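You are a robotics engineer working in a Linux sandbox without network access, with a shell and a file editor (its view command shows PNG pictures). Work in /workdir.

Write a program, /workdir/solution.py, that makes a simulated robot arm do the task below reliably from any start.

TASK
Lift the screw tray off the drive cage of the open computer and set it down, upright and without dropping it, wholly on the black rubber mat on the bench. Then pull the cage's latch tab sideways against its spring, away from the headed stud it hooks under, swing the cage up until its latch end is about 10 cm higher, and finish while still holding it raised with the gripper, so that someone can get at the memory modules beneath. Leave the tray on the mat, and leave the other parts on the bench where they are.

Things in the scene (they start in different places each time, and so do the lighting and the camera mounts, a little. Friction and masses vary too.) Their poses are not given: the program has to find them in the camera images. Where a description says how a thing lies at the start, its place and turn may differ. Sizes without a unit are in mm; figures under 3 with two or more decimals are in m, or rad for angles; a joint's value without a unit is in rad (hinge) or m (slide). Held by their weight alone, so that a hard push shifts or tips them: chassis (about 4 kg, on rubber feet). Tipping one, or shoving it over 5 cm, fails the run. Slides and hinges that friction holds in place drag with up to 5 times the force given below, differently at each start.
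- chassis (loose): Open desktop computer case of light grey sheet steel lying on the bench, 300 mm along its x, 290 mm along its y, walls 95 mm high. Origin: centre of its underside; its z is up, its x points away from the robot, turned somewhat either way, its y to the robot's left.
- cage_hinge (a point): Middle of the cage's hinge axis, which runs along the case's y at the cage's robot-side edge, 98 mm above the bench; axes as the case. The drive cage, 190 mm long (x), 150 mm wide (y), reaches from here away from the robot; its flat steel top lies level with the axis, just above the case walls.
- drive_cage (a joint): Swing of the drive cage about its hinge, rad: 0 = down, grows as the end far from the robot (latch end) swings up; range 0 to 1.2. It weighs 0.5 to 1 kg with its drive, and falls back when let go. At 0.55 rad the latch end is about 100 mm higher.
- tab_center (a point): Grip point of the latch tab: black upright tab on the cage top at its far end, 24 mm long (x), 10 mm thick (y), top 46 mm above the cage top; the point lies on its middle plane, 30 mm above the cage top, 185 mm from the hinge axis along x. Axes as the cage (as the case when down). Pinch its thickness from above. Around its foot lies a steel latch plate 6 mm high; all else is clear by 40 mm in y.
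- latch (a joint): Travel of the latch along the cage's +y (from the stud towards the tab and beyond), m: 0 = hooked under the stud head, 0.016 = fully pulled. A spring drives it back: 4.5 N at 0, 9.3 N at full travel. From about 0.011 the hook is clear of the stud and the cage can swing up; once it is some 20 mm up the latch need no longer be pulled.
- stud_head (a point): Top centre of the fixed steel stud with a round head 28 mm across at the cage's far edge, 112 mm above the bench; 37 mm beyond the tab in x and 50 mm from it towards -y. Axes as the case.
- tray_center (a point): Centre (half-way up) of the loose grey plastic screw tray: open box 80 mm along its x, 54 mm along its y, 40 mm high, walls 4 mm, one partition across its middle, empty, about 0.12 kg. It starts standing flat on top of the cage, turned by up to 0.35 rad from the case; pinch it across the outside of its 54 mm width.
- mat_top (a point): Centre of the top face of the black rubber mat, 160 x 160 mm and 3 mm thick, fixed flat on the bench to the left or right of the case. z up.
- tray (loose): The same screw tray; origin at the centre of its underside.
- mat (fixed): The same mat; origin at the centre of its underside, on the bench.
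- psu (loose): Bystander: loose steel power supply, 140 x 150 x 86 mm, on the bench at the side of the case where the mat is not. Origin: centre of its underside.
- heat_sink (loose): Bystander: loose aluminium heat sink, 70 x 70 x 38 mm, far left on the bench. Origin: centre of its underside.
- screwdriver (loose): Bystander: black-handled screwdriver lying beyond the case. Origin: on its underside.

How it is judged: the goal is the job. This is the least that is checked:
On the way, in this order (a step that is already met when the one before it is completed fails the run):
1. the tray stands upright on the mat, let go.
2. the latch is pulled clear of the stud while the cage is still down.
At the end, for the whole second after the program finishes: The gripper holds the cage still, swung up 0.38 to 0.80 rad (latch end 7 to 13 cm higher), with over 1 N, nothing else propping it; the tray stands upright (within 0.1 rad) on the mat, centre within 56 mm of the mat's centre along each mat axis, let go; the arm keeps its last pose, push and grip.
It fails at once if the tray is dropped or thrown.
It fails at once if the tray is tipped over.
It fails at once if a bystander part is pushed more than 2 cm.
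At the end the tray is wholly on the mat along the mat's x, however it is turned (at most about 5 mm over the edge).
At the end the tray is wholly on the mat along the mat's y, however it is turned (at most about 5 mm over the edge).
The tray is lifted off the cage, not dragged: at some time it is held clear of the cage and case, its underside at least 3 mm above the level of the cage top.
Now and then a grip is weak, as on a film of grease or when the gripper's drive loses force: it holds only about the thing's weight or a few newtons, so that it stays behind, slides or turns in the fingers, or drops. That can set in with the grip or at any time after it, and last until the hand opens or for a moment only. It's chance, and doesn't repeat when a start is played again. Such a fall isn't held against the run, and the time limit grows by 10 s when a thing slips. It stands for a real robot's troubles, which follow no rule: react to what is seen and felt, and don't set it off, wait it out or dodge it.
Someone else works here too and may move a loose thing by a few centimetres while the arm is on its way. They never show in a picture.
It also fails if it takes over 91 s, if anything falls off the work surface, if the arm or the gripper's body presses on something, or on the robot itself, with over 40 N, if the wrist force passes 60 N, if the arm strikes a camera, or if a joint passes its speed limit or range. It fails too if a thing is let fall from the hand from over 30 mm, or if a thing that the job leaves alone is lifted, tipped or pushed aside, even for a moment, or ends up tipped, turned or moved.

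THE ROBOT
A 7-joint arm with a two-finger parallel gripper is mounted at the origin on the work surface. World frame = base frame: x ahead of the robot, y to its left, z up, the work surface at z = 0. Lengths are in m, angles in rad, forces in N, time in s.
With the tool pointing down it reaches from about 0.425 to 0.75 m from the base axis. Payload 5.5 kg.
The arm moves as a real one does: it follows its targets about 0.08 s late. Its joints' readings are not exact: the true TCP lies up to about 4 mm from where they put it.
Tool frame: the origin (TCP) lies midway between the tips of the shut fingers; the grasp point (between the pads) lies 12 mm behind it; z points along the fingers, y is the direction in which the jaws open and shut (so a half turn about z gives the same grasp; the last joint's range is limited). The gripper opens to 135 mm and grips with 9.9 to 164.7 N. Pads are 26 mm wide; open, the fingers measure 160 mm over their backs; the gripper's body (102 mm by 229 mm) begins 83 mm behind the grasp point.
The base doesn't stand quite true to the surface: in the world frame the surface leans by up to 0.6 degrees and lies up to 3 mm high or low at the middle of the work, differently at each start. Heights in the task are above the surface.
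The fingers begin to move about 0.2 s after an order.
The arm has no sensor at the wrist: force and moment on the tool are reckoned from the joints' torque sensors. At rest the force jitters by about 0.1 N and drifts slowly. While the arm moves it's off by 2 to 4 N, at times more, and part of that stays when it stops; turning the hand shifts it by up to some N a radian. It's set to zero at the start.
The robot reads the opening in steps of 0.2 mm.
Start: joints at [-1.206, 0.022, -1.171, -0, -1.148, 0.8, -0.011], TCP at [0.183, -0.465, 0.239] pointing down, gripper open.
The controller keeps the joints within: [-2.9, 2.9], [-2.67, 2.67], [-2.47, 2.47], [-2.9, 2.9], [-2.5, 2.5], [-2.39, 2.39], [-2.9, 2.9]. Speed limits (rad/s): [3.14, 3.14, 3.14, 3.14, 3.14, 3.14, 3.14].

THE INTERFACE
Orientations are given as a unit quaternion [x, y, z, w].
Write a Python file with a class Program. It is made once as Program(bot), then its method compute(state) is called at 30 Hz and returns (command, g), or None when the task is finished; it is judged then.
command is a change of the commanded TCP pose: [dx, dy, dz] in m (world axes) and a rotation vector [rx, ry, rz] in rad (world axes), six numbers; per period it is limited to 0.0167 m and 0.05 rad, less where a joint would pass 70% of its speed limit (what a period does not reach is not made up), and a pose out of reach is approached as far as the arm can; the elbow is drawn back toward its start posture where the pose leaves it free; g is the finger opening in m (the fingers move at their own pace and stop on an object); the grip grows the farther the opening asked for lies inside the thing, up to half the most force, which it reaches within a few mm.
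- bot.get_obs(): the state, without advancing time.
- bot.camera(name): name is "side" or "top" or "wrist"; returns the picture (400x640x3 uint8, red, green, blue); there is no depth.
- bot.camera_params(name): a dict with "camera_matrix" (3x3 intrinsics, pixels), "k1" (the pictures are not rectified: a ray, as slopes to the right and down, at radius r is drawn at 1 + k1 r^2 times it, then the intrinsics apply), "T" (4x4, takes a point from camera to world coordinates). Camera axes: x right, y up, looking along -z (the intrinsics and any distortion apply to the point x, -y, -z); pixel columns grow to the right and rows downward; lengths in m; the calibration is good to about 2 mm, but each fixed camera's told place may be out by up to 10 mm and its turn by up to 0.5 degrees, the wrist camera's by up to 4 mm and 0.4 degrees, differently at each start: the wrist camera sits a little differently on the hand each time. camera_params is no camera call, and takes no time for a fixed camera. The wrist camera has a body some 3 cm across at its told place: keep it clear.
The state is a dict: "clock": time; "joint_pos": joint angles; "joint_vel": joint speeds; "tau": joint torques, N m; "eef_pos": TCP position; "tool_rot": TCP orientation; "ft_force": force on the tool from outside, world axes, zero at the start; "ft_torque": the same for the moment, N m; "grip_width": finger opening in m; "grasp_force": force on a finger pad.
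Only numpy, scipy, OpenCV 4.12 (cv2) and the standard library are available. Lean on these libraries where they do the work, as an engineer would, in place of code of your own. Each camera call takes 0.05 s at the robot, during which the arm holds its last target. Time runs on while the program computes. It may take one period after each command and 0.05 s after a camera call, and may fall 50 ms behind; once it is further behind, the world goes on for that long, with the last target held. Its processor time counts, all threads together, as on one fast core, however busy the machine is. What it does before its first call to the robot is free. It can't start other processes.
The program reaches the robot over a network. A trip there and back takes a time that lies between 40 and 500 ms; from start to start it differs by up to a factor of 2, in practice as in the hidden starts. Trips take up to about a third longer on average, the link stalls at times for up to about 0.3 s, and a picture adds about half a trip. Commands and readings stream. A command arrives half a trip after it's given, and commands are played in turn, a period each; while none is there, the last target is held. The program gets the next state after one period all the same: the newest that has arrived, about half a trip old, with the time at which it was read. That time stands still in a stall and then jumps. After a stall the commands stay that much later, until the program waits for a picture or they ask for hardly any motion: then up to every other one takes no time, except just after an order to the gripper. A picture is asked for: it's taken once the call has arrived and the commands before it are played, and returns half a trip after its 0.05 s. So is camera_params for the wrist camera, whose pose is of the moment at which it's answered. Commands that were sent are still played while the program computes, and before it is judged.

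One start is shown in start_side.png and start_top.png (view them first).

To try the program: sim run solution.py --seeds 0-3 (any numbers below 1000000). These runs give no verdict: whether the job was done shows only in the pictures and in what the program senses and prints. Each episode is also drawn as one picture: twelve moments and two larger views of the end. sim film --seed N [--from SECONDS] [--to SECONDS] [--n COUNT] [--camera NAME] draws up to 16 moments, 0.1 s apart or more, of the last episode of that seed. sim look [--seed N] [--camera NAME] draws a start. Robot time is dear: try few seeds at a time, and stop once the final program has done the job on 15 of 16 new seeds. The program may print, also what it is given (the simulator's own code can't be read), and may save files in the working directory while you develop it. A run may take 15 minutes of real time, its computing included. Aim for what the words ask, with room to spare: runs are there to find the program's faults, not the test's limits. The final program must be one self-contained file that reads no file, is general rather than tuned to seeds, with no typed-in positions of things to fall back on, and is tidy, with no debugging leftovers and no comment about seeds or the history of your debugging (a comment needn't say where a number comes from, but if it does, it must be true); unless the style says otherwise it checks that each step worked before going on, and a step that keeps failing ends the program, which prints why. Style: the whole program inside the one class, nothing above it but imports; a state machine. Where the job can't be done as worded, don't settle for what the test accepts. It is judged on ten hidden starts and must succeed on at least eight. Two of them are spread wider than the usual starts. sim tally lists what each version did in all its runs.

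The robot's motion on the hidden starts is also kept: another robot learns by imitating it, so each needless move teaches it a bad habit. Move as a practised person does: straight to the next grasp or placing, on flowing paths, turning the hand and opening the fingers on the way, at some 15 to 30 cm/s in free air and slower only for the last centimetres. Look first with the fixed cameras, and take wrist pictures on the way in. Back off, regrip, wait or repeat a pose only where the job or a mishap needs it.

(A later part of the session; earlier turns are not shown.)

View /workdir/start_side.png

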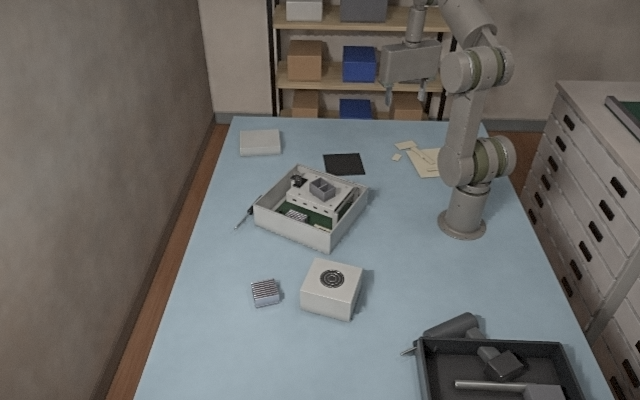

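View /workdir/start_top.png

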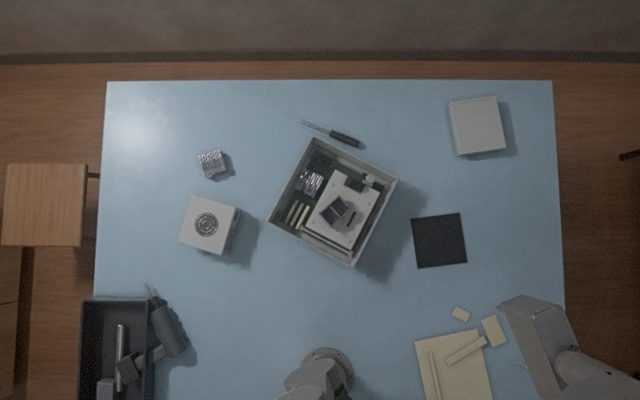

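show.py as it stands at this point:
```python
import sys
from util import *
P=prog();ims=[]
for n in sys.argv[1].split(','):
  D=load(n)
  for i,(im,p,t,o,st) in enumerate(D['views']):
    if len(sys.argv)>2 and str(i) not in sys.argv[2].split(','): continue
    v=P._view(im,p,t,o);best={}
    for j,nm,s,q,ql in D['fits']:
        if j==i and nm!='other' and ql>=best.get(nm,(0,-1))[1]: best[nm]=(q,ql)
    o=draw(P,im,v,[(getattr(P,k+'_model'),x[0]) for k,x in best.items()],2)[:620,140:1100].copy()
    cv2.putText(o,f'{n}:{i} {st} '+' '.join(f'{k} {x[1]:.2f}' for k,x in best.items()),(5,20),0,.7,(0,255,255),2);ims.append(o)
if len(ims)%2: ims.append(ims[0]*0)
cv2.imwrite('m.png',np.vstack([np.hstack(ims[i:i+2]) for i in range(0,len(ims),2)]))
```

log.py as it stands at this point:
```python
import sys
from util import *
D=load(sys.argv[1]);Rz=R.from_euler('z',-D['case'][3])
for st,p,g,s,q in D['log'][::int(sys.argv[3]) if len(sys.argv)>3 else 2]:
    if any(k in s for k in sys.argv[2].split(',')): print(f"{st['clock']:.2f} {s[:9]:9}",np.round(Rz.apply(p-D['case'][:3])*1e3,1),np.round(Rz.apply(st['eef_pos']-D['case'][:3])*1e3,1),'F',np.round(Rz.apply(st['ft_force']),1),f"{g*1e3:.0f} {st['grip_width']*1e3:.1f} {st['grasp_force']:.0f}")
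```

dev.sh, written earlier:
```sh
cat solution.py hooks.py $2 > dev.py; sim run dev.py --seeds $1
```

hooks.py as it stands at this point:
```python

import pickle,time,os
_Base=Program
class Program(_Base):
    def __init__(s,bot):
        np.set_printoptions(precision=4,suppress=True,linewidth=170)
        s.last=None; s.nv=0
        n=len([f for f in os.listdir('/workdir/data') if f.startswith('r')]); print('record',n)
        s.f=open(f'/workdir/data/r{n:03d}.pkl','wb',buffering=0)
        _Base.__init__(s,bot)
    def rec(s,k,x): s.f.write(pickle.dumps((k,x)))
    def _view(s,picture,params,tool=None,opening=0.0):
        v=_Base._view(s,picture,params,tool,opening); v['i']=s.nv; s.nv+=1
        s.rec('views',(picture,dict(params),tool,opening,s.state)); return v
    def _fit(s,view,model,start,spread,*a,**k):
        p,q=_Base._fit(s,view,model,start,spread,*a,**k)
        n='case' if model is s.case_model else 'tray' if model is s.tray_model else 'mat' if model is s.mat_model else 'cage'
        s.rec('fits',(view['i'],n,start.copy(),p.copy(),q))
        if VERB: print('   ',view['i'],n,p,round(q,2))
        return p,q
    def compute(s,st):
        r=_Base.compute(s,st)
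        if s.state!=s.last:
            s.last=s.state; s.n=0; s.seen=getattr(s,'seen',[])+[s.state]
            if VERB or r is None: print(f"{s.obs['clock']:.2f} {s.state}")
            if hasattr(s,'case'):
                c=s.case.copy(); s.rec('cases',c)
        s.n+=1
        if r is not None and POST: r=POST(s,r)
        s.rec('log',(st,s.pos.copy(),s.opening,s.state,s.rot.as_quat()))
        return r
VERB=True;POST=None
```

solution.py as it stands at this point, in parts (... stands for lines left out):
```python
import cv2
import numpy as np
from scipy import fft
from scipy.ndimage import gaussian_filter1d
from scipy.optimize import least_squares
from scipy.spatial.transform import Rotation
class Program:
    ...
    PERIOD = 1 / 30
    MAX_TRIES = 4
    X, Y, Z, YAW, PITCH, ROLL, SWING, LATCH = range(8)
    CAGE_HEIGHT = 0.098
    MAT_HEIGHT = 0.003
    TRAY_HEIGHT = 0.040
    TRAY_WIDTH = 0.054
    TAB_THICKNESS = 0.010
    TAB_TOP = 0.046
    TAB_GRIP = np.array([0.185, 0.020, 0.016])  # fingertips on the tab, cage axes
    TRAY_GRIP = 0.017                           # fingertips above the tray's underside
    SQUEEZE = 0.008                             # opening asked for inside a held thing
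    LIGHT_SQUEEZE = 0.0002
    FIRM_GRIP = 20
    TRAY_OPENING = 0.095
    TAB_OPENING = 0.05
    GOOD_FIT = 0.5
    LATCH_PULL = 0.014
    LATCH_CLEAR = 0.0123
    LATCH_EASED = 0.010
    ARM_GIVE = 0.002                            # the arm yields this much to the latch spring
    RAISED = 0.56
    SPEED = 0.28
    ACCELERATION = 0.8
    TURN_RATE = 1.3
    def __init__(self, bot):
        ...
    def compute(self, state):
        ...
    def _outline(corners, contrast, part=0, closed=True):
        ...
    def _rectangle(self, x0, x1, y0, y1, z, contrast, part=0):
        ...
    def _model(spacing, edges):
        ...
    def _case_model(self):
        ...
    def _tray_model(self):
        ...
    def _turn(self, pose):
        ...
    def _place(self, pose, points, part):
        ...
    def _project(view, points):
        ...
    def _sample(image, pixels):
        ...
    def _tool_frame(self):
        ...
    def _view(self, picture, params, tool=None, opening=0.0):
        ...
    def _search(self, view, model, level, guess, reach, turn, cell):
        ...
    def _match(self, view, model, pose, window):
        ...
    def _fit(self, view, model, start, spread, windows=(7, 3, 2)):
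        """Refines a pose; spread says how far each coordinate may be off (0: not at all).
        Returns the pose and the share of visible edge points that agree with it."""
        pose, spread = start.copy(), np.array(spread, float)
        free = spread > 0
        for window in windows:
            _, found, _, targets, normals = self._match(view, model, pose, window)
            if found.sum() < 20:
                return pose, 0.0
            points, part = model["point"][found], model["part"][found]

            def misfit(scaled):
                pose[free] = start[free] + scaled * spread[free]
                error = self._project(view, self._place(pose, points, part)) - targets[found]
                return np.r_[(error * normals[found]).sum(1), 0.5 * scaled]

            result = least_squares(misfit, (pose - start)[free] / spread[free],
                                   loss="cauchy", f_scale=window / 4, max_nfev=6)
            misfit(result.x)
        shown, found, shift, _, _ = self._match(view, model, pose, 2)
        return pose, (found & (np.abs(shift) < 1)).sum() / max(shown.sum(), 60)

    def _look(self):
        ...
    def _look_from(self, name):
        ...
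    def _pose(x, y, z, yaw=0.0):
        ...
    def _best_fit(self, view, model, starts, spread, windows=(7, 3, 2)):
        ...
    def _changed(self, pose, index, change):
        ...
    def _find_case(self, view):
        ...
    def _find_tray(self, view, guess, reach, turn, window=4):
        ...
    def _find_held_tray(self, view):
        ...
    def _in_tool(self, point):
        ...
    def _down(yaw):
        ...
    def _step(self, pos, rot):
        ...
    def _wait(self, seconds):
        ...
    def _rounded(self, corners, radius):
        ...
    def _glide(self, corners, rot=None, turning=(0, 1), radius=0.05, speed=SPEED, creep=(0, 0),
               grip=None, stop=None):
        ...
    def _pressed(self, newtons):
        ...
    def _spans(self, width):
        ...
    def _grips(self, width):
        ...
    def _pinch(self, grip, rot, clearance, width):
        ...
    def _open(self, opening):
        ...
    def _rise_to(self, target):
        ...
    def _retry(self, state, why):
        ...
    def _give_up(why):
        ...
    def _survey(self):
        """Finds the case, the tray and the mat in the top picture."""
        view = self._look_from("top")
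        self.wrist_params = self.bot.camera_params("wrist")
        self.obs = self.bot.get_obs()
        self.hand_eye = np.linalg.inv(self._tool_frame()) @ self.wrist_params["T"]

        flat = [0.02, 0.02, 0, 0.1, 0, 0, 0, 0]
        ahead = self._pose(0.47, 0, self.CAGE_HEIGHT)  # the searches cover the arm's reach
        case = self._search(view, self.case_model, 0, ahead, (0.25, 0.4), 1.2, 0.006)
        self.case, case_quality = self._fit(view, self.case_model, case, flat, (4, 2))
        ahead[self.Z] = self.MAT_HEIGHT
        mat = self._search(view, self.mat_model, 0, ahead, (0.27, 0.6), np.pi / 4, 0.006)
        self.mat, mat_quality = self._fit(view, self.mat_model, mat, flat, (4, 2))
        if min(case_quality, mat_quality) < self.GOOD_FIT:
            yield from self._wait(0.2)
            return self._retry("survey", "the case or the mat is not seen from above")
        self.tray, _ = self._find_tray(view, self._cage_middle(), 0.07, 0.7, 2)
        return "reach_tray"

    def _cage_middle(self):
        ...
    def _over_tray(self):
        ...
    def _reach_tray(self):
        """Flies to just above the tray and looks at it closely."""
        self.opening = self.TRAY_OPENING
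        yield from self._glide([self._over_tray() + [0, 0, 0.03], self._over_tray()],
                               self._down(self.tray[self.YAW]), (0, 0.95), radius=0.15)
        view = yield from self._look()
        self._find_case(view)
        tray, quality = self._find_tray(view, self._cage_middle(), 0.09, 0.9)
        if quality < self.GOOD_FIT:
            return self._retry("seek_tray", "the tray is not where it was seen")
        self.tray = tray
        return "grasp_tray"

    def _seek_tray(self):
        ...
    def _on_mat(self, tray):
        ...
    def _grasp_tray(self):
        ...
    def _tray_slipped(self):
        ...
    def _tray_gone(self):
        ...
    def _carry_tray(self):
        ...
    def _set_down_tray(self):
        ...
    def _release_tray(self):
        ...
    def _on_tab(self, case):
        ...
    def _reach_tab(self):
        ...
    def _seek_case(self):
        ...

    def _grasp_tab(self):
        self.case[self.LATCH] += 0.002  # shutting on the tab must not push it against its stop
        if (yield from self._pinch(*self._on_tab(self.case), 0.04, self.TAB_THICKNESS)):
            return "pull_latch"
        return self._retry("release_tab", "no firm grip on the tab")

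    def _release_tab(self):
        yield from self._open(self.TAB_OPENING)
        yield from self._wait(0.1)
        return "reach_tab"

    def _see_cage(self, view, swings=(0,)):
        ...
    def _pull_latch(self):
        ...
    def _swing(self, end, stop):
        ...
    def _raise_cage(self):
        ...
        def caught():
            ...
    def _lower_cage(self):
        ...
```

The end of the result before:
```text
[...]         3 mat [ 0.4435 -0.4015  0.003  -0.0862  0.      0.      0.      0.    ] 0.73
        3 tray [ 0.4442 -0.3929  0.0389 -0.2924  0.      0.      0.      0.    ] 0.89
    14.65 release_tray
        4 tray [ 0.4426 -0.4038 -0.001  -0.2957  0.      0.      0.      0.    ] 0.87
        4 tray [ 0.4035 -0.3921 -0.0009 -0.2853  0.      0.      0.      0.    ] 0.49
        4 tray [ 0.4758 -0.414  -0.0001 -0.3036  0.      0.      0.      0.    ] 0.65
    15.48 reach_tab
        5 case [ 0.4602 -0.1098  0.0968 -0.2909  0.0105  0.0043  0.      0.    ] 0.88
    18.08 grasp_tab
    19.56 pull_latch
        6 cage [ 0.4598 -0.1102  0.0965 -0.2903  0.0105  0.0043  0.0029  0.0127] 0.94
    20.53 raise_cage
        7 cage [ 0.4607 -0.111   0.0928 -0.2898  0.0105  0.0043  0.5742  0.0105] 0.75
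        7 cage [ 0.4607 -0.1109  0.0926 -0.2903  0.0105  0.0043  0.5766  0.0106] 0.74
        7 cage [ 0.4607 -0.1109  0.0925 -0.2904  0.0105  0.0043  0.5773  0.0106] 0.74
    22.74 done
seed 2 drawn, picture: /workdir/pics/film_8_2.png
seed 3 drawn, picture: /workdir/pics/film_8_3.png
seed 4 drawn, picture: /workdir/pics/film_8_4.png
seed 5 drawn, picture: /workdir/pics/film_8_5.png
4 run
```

```bash
cd /workdir; ls -la data; python3 show.py 1; python3 log.py 1 set,raise,lower 3 | head -120
```

View /workdir/m.png

```text
total 24712
drwxr-xr-x 2 agent agent     4096 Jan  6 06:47 .
drwxr-xr-x 4 agent agent     4096 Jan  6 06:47 ..
-rw-r--r-- 1 agent agent  2305197 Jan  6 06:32 p0.pkl
-rw-r--r-- 1 agent agent  5508915 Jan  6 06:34 p1.pkl
-rw-r--r-- 1 agent agent  5831305 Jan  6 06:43 r000.pkl
-rw-r--r-- 1 agent agent 11646074 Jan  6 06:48 r001.pkl
```

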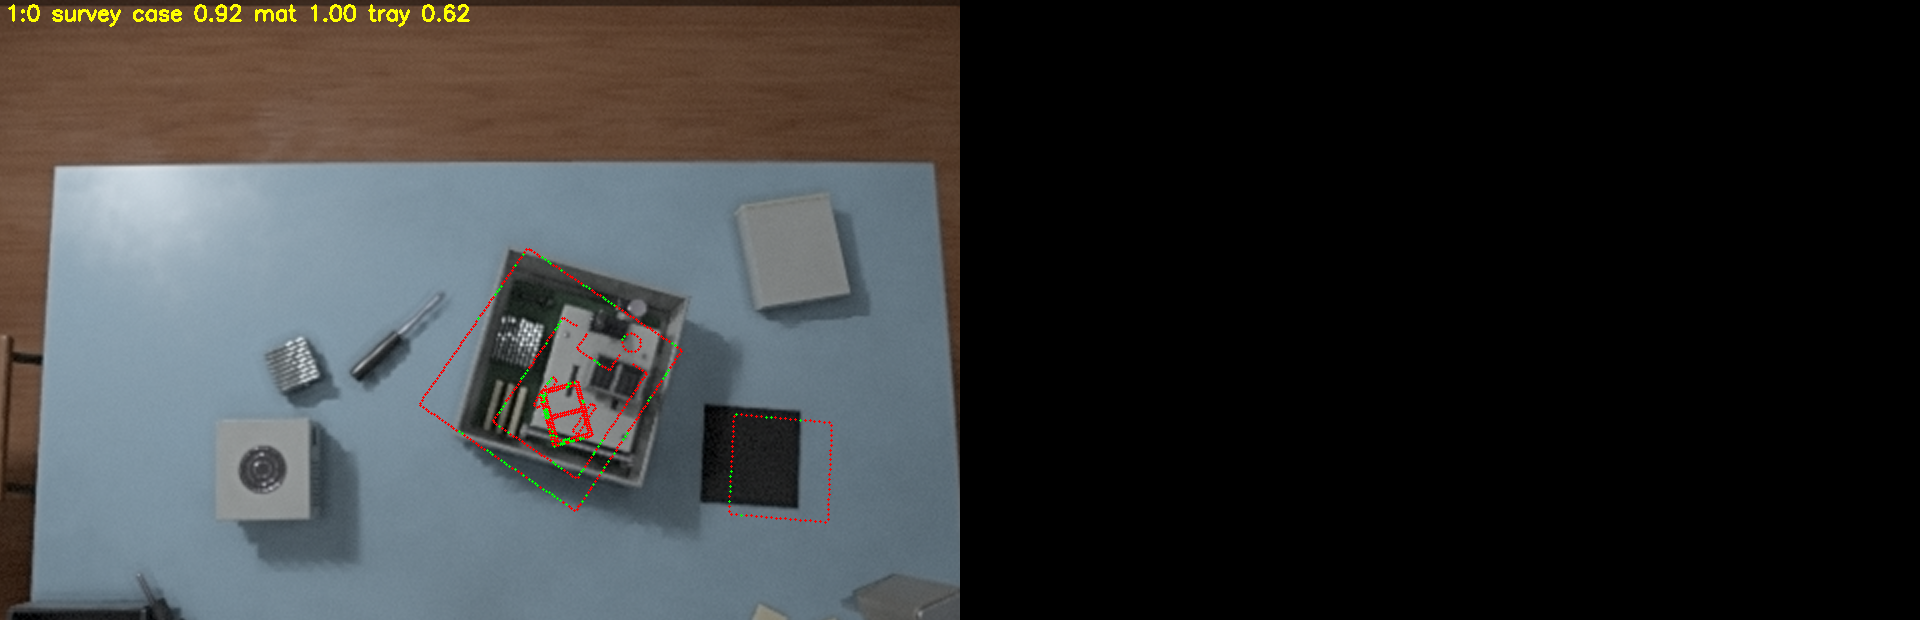

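```bash
cd /workdir; python3 - <<'E'
s=open('hooks.py').read()
a=s.index("        n=len(");b=s.index("        _Base.__init__")
s=s[:a]+'''        for n in range(999):
            try: s.f=open(f'/workdir/data/r{n:03d}.pkl','xb',buffering=0);break
            except FileExistsError: pass
        print('record',n)
'''+s[b:]
s=s.replace("        if VERB: print('   ',view['i'],n,p,round(q,2))\n","")
s=s.replace("    def compute(s,st):","""    def _best_fit(s,view,model,*a,**k):
        p,q=_Base._best_fit(s,view,model,*a,**k)
        if VERB: print('   ',view['i'],p,round(q,2))
        return p,q
    def compute(s,st):""")
open('hooks.py','w').write(s)
s=open('solution.py').read()
s=s.replace('''                return np.r_[(error * normals[found]).sum(1), 0.5 * scaled]

            result = least_squares(misfit, (pose - start)[free] / spread[free],
                                   loss="cauchy", f_scale=window / 4, max_nfev=6)
''','''                error = (error * normals[found]).sum(1) / scale
                return np.r_[scale * np.sign(error) * np.sqrt(np.log1p(error ** 2)), scaled]  # Cauchy loss

            result = least_squares(misfit, (pose - start)[free] / spread[free], method="lm", max_nfev=40)
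''').replace('''model["part"][found]
''','''model["part"][found]
            scale = window / 4
''',1).replace("self._cage_middle(), 0.07, 0.7, 2)","self._cage_middle(), 0.07, np.pi / 2, 2)").replace("self._find_tray(view, self._cage_middle(), 0.09, 0.9)","self._find_tray(view, self._changed(self._cage_middle(), self.YAW, self.tray[self.YAW] - self.case[self.YAW]), 0.09, np.pi / 2)")
open('solution.py','w').write(s)
E
cat > x_stop.py <<'E'
def POST(s,r):
    return None if s.state=='release_tab' else r
E
sh dev.sh 2-3 x_stop.py;  python3 log.py 2 set,pull,raise,lower 3;python3 log.py 3 pull,raise,lower 3; python3 show.py 2
```

View /workdir/m.png

```text
seed 2: ran (20.87 s, 0.36 s of it while the program computed)
  peaks (forces smoothed over 0.04 s; joint_speed as a share of its limit): {'wrist_N': 40.46, 'joint_speed': 0.21}
  printed:
    record 2
        0 [ 0.5093 -0.0924  0.0979  0.3405  0.      0.      0.      0.    ] 0.55
    0.69 reach_tray
        1 [ 0.4381 -0.0383  0.0928 -0.6176 -0.0029  0.004   0.      0.    ] 0.69
        1 [ 0.4998 -0.0924  0.0924  0.3594  0.      0.      0.      0.    ] 0.67
    3.77 grasp_tray
    5.63 carry_tray
    7.92 set_down_tray
    10.71 release_tray
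        3 [ 0.4161 -0.448  -0.0024 -0.6223  0.      0.      0.      0.    ] 0.8
    11.60 reach_tab
        4 [ 0.4391 -0.0406  0.0982 -0.6174  0.0053  0.0002  0.      0.    ] 0.81
    14.53 grasp_tab
    16.17 pull_latch
        5 [ 0.4389 -0.0417  0.0981 -0.6148  0.0053  0.0002 -0.001   0.0167] 0.96
    17.51 raise_cage
    Recovering: the cage is caught
    18.20 lower_cage
    18.97 release_tab
seed 3: ran (17.02 s, 2.33 s of it while the program computed)
  peaks (forces smoothed over 0.04 s; joint_speed as a share of its limit): {'wrist_N': 3.85, 'joint_speed': 0.23}
  printed:
    record 3
        0 [ 0.4794  0.0358  0.0979 -0.2639  0.      0.      0.      0.    ] 0.6
    0.60 reach_tray
        1 [ 0.4304  0.0103  0.0962 -0.0978 -0.0074 -0.0063  0.      0.    ] 0.84
        1 [ 0.5128  0.0355  0.0966 -0.2713  0.      0.      0.      0.    ] 0.57
    4.01 grasp_tray
    5.80 carry_tray
    Recovering: the tray slipped from the fingers
    6.66 seek_tray
        2 [ 0.4291  0.0106  0.0978 -0.0958 -0.0086 -0.0045  0.      0.    ] 0.85
        2 [ 0.5073  0.0364  0.098  -0.2774  0.      0.      0.      0.    ] 0.5
        2 [ 0.5386  0.0321  0.0024 -0.2792  0.      0.      0.      0.    ] 0.56
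        3 [ 0.5168  0.0295  0.0987 -0.2833  0.      0.      0.      0.    ] 0.85
        3 [ 0.4514  0.095   0.0014 -0.163   0.      0.      0.      0.    ] 0.46
    Recovering: no upright tray is seen near the hand
        4 [ 0.4314  0.0106  0.0978 -0.0955 -0.0084 -0.0073  0.      0.    ] 0.85
        4 [ 0.5094  0.0363  0.0979 -0.2732  0.      0.      0.      0.    ] 0.45
        4 [ 0.5416  0.0284  0.0016 -0.2759  0.      0.      0.      0.    ] 0.52
        5 [ 0.5166  0.0294  0.0986 -0.2952  0.      0.      0.      0.    ] 0.8
        5 [ 0.4513  0.0941  0.0015 -0.1399  0.      0.      0.      0.    ] 0.49
    Recovering: no upright tray is seen near the hand
        6 [ 0.4304  0.0102  0.0978 -0.0951 -0.0084 -0.0077  0.      0.    ] 0.86
        6 [ 0.5083  0.0356  0.0979 -0.2693  0.      0.      0.      0.    ] 0.5
        6 [ 0.5406  0.0276  0.0018 -0.2775  0.      0.      0.      0.    ] 0.52
        7 [ 0.5167  0.0294  0.0986 -0.2878  0.      0.      0.      0.    ] 0.81
        7 [ 0.4507  0.0934  0.0014 -0.1165  0.      0.      0.      0.    ] 0.48
    Recovering: no upright tray is seen near the hand
        8 [ 0.4304  0.0101  0.0978 -0.0953 -0.0089 -0.0067  0.      0.    ] 0.88
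        8 [ 0.5083  0.0356  0.0978 -0.2801  0.      0.      0.      0.    ] 0.49
        8 [ 0.5407  0.0276  0.0015 -0.2766  0.      0.      0.      0.    ] 0.46
        9 [ 0.5168  0.0296  0.0987 -0.2889  0.      0.      0.      0.    ] 0.79
        9 [ 0.4519  0.0955  0.0015 -0.171   0.      0.      0.      0.    ] 0.49
    Giving up: no upright tray is seen near the hand
    14.53 failed
seed 2 drawn, picture: /workdir/pics/film_10_2.png
seed 3 drawn, picture: /workdir/pics/film_10_3.png
2 run
7.92 set_down_ [ 222.8 -336.7  -48.2] [ 223.1 -336.7   12.6] F [ 0.4 -0.8 -1.2] 46 53.6 82
8.69 set_down_ [ 222.8 -336.7  -48.5] [ 223.2 -336.8  -47.3] F [ 1.1 -0.7 -1.3] 53 53.6 82
8.78 set_down_ [ 222.1 -337.8  -52.5] [ 223.2 -336.7  -47.5] F [ 1.4 -0.6 -1.6] 53 53.6 82
8.89 set_down_ [ 220.4 -340.4  -62.5] [ 223.1 -336.7  -47.6] F [ 1.6 -0.3 -1.4] 53 53.6 82
8.99 set_down_ [ 218.6 -343.3  -73.9] [ 223.1 -336.7  -47.6] F [ 1.7 -0.1 -1.4] 53 53.6 82
9.09 set_down_ [ 217.7 -344.6  -81.8] [ 223.1 -336.7  -47.7] F [ 1.6 -0.2 -1.4] 53 53.6 82
9.17 set_down_ [ 217.6 -344.8  -84.1] [ 223.2 -336.7  -47.8] F [ 2.  -0.7 -1.1] 53 53.6 82
9.28 set_down_ [ 217.6 -344.8  -85. ] [ 222.9 -336.7  -50.3] F [ 1.8 -0.1 -0.5] 53 53.6 82
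9.36 set_down_ [ 217.6 -344.8  -85.3] [ 222.3 -337.3  -56.8] F [0.4 1.6 1.6] 53 54.0 23
9.46 set_down_ [ 217.6 -344.8  -85.6] [ 220.2 -340.   -68.3] F [ 1.  -0.8  0.7] 53 54.0 22
9.56 set_down_ [ 217.6 -344.8  -86. ] [ 218.3 -342.6  -78.6] F [-0.6 -2.  -0.8] 53 54.0 22
9.62 set_down_ [ 217.6 -344.8  -86.4] [ 217.8 -343.4  -82.1] F [-0.8  0.  -0.7] 53 54.0 22
9.78 set_down_ [ 217.6 -344.8  -86.8] [ 218.1 -344.1  -84.4] F [-0.1  0.6  0.4] 53 54.0 22
9.89 set_down_ [ 217.6 -344.8  -87.2] [ 218.2 -344.3  -84.8] F [-0.3  0.5 -0.6] 53 54.0 22
9.98 set_down_ [ 217.6 -344.8  -87.6] [ 218.  -344.9  -84.9] F [ 0.5  0.1 -0.6] 53 54.0 22
10.07 set_down_ [ 217.6 -344.8  -88. ] [ 217.9 -345.2  -85.2] F [ 0.1  0.5 -0.5] 53 54.0 23
10.11 set_down_ [ 217.6 -344.8  -88.4] [ 217.9 -345.2  -85.4] F [1.  0.4 0.4] 53 54.0 22
10.21 set_down_ [ 217.6 -344.8  -88.8] [ 218.  -345.2  -85.5] F [0.7 0.8 3.6] 53 54.0 22
10.37 set_down_ [ 217.6 -344.8  -88.8] [ 218.1 -345.2  -85.7] F [-0.1  1.9 10.2] 53 54.0 22
10.46 set_down_ [ 217.6 -344.8  -88.8] [ 218.1 -345.2  -85.7] F [-0.8  2.4 13.4] 53 54.0 22
10.55 set_down_ [ 217.6 -344.8  -88.8] [ 218.1 -345.2  -85.7] F [-1.7  2.6 16.9] 53 54.0 22
10.68 set_down_ [ 217.6 -344.8  -88.8] [ 218.1 -345.2  -85.7] F [-2.7  3.1 21.5] 53 54.0 22
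16.17 pull_latc [185.1  22.   15. ] [185.3  21.8  15.5] F [-1.1 -5.7  2.9] 2 9.7 82
16.37 pull_latc [185.1  23.6  15. ] [185.3  21.8  15.5] F [-0.6 -5.2  2.7] 2 9.7 82
16.43 pull_latc [185.1  27.1  15. ] [185.3  21.8  15.5] F [-0.6 -5.1  2.6] 2 9.7 82
16.50 pull_latc [185.1  30.6  15. ] [185.3  21.8  15.5] F [-0.5 -5.   2.6] 2 9.7 82
16.62 pull_latc [185.1  34.   15. ] [185.3  21.8  15.5] F [-0.7 -5.1  2.5] 2 9.7 82
16.76 pull_latc [185.1  35.9  15. ] [185.3  21.8  15.5] F [-0.  -6.4  2.5] 2 9.7 82
16.79 pull_latc [185.1  36.   15. ] [185.3  22.2  15.4] F [ 2.1 -6.2 15. ] 2 9.7 82
17.54 raise_cag [185.1  36.   15.1] [185.5  35.   15.2] F [ -7.9 -11.6  35.7] 2 9.7 82
17.63 raise_cag [185.   36.   15.8] [185.5  35.   15.2] F [ -7.9 -11.6  35.7] 2 9.7 82
17.73 raise_cag [184.8  36.   18. ] [185.5  35.   15.2] F [ -7.9 -11.6  35.7] 2 9.7 82
17.82 raise_cag [184.4  36.   22. ] [185.5  35.   15.2] F [ -8.  -11.6  35.7] 2 9.7 82
17.93 raise_cag [183.6  36.   27.9] [185.5  35.   15.2] F [ -8.  -11.6  35.8] 2 9.7 82
18.02 raise_cag [182.2  36.   35.7] [185.5  35.   15.2] F [ -7.9 -11.6  35.8] 2 9.7 82
18.13 raise_cag [180.2  36.   44.9] [185.2  35.2  15.3] F [  5.1 -19.5  26.2] 2 9.7 82
18.23 lower_cag [179.4  36.   48.1] [185.2  35.2  15.6] F [  4.1 -17.8   7.2] 2 9.7 82
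18.32 lower_cag [179.7  36.   46.7] [184.7  35.8  17.1] F [  5.  -13.4  -2.8] 2 9.7 82
18.43 lower_cag [180.6  36.   43.2] [183.7  36.3  23.4] F [  6.2 -14.4  -1.6] 2 9.7 82
18.53 lower_cag [181.8  36.   37.7] [182.4  36.3  31.6] F [  7.5 -14.7  -3.5] 2 9.7 82
18.62 lower_cag [183.1  36.   31.1] [180.6  36.4  40.3] F [  0.9 -12.6  -0.9] 2 9.7 82
18.73 lower_cag [184.   36.   24.7] [179.8  36.4  43.5] F [  7.1 -13.1  -1.8] 2 9.7 82
18.83 lower_cag [184.6  36.   19.7] [180.1  36.3  42.7] F [ -0.8 -11.6  -0.8] 2 9.7 82
18.92 lower_cag [184.9  36.   16.8] [180.7  35.7  39.6] F [ 3.6 -8.7 -0.1] 2 9.7 82
18.97 lower_cag [185.  36.  16.] [181.2  35.8  37.4] F [ 3.  -8.2 -0.1] 2 9.7 82
```

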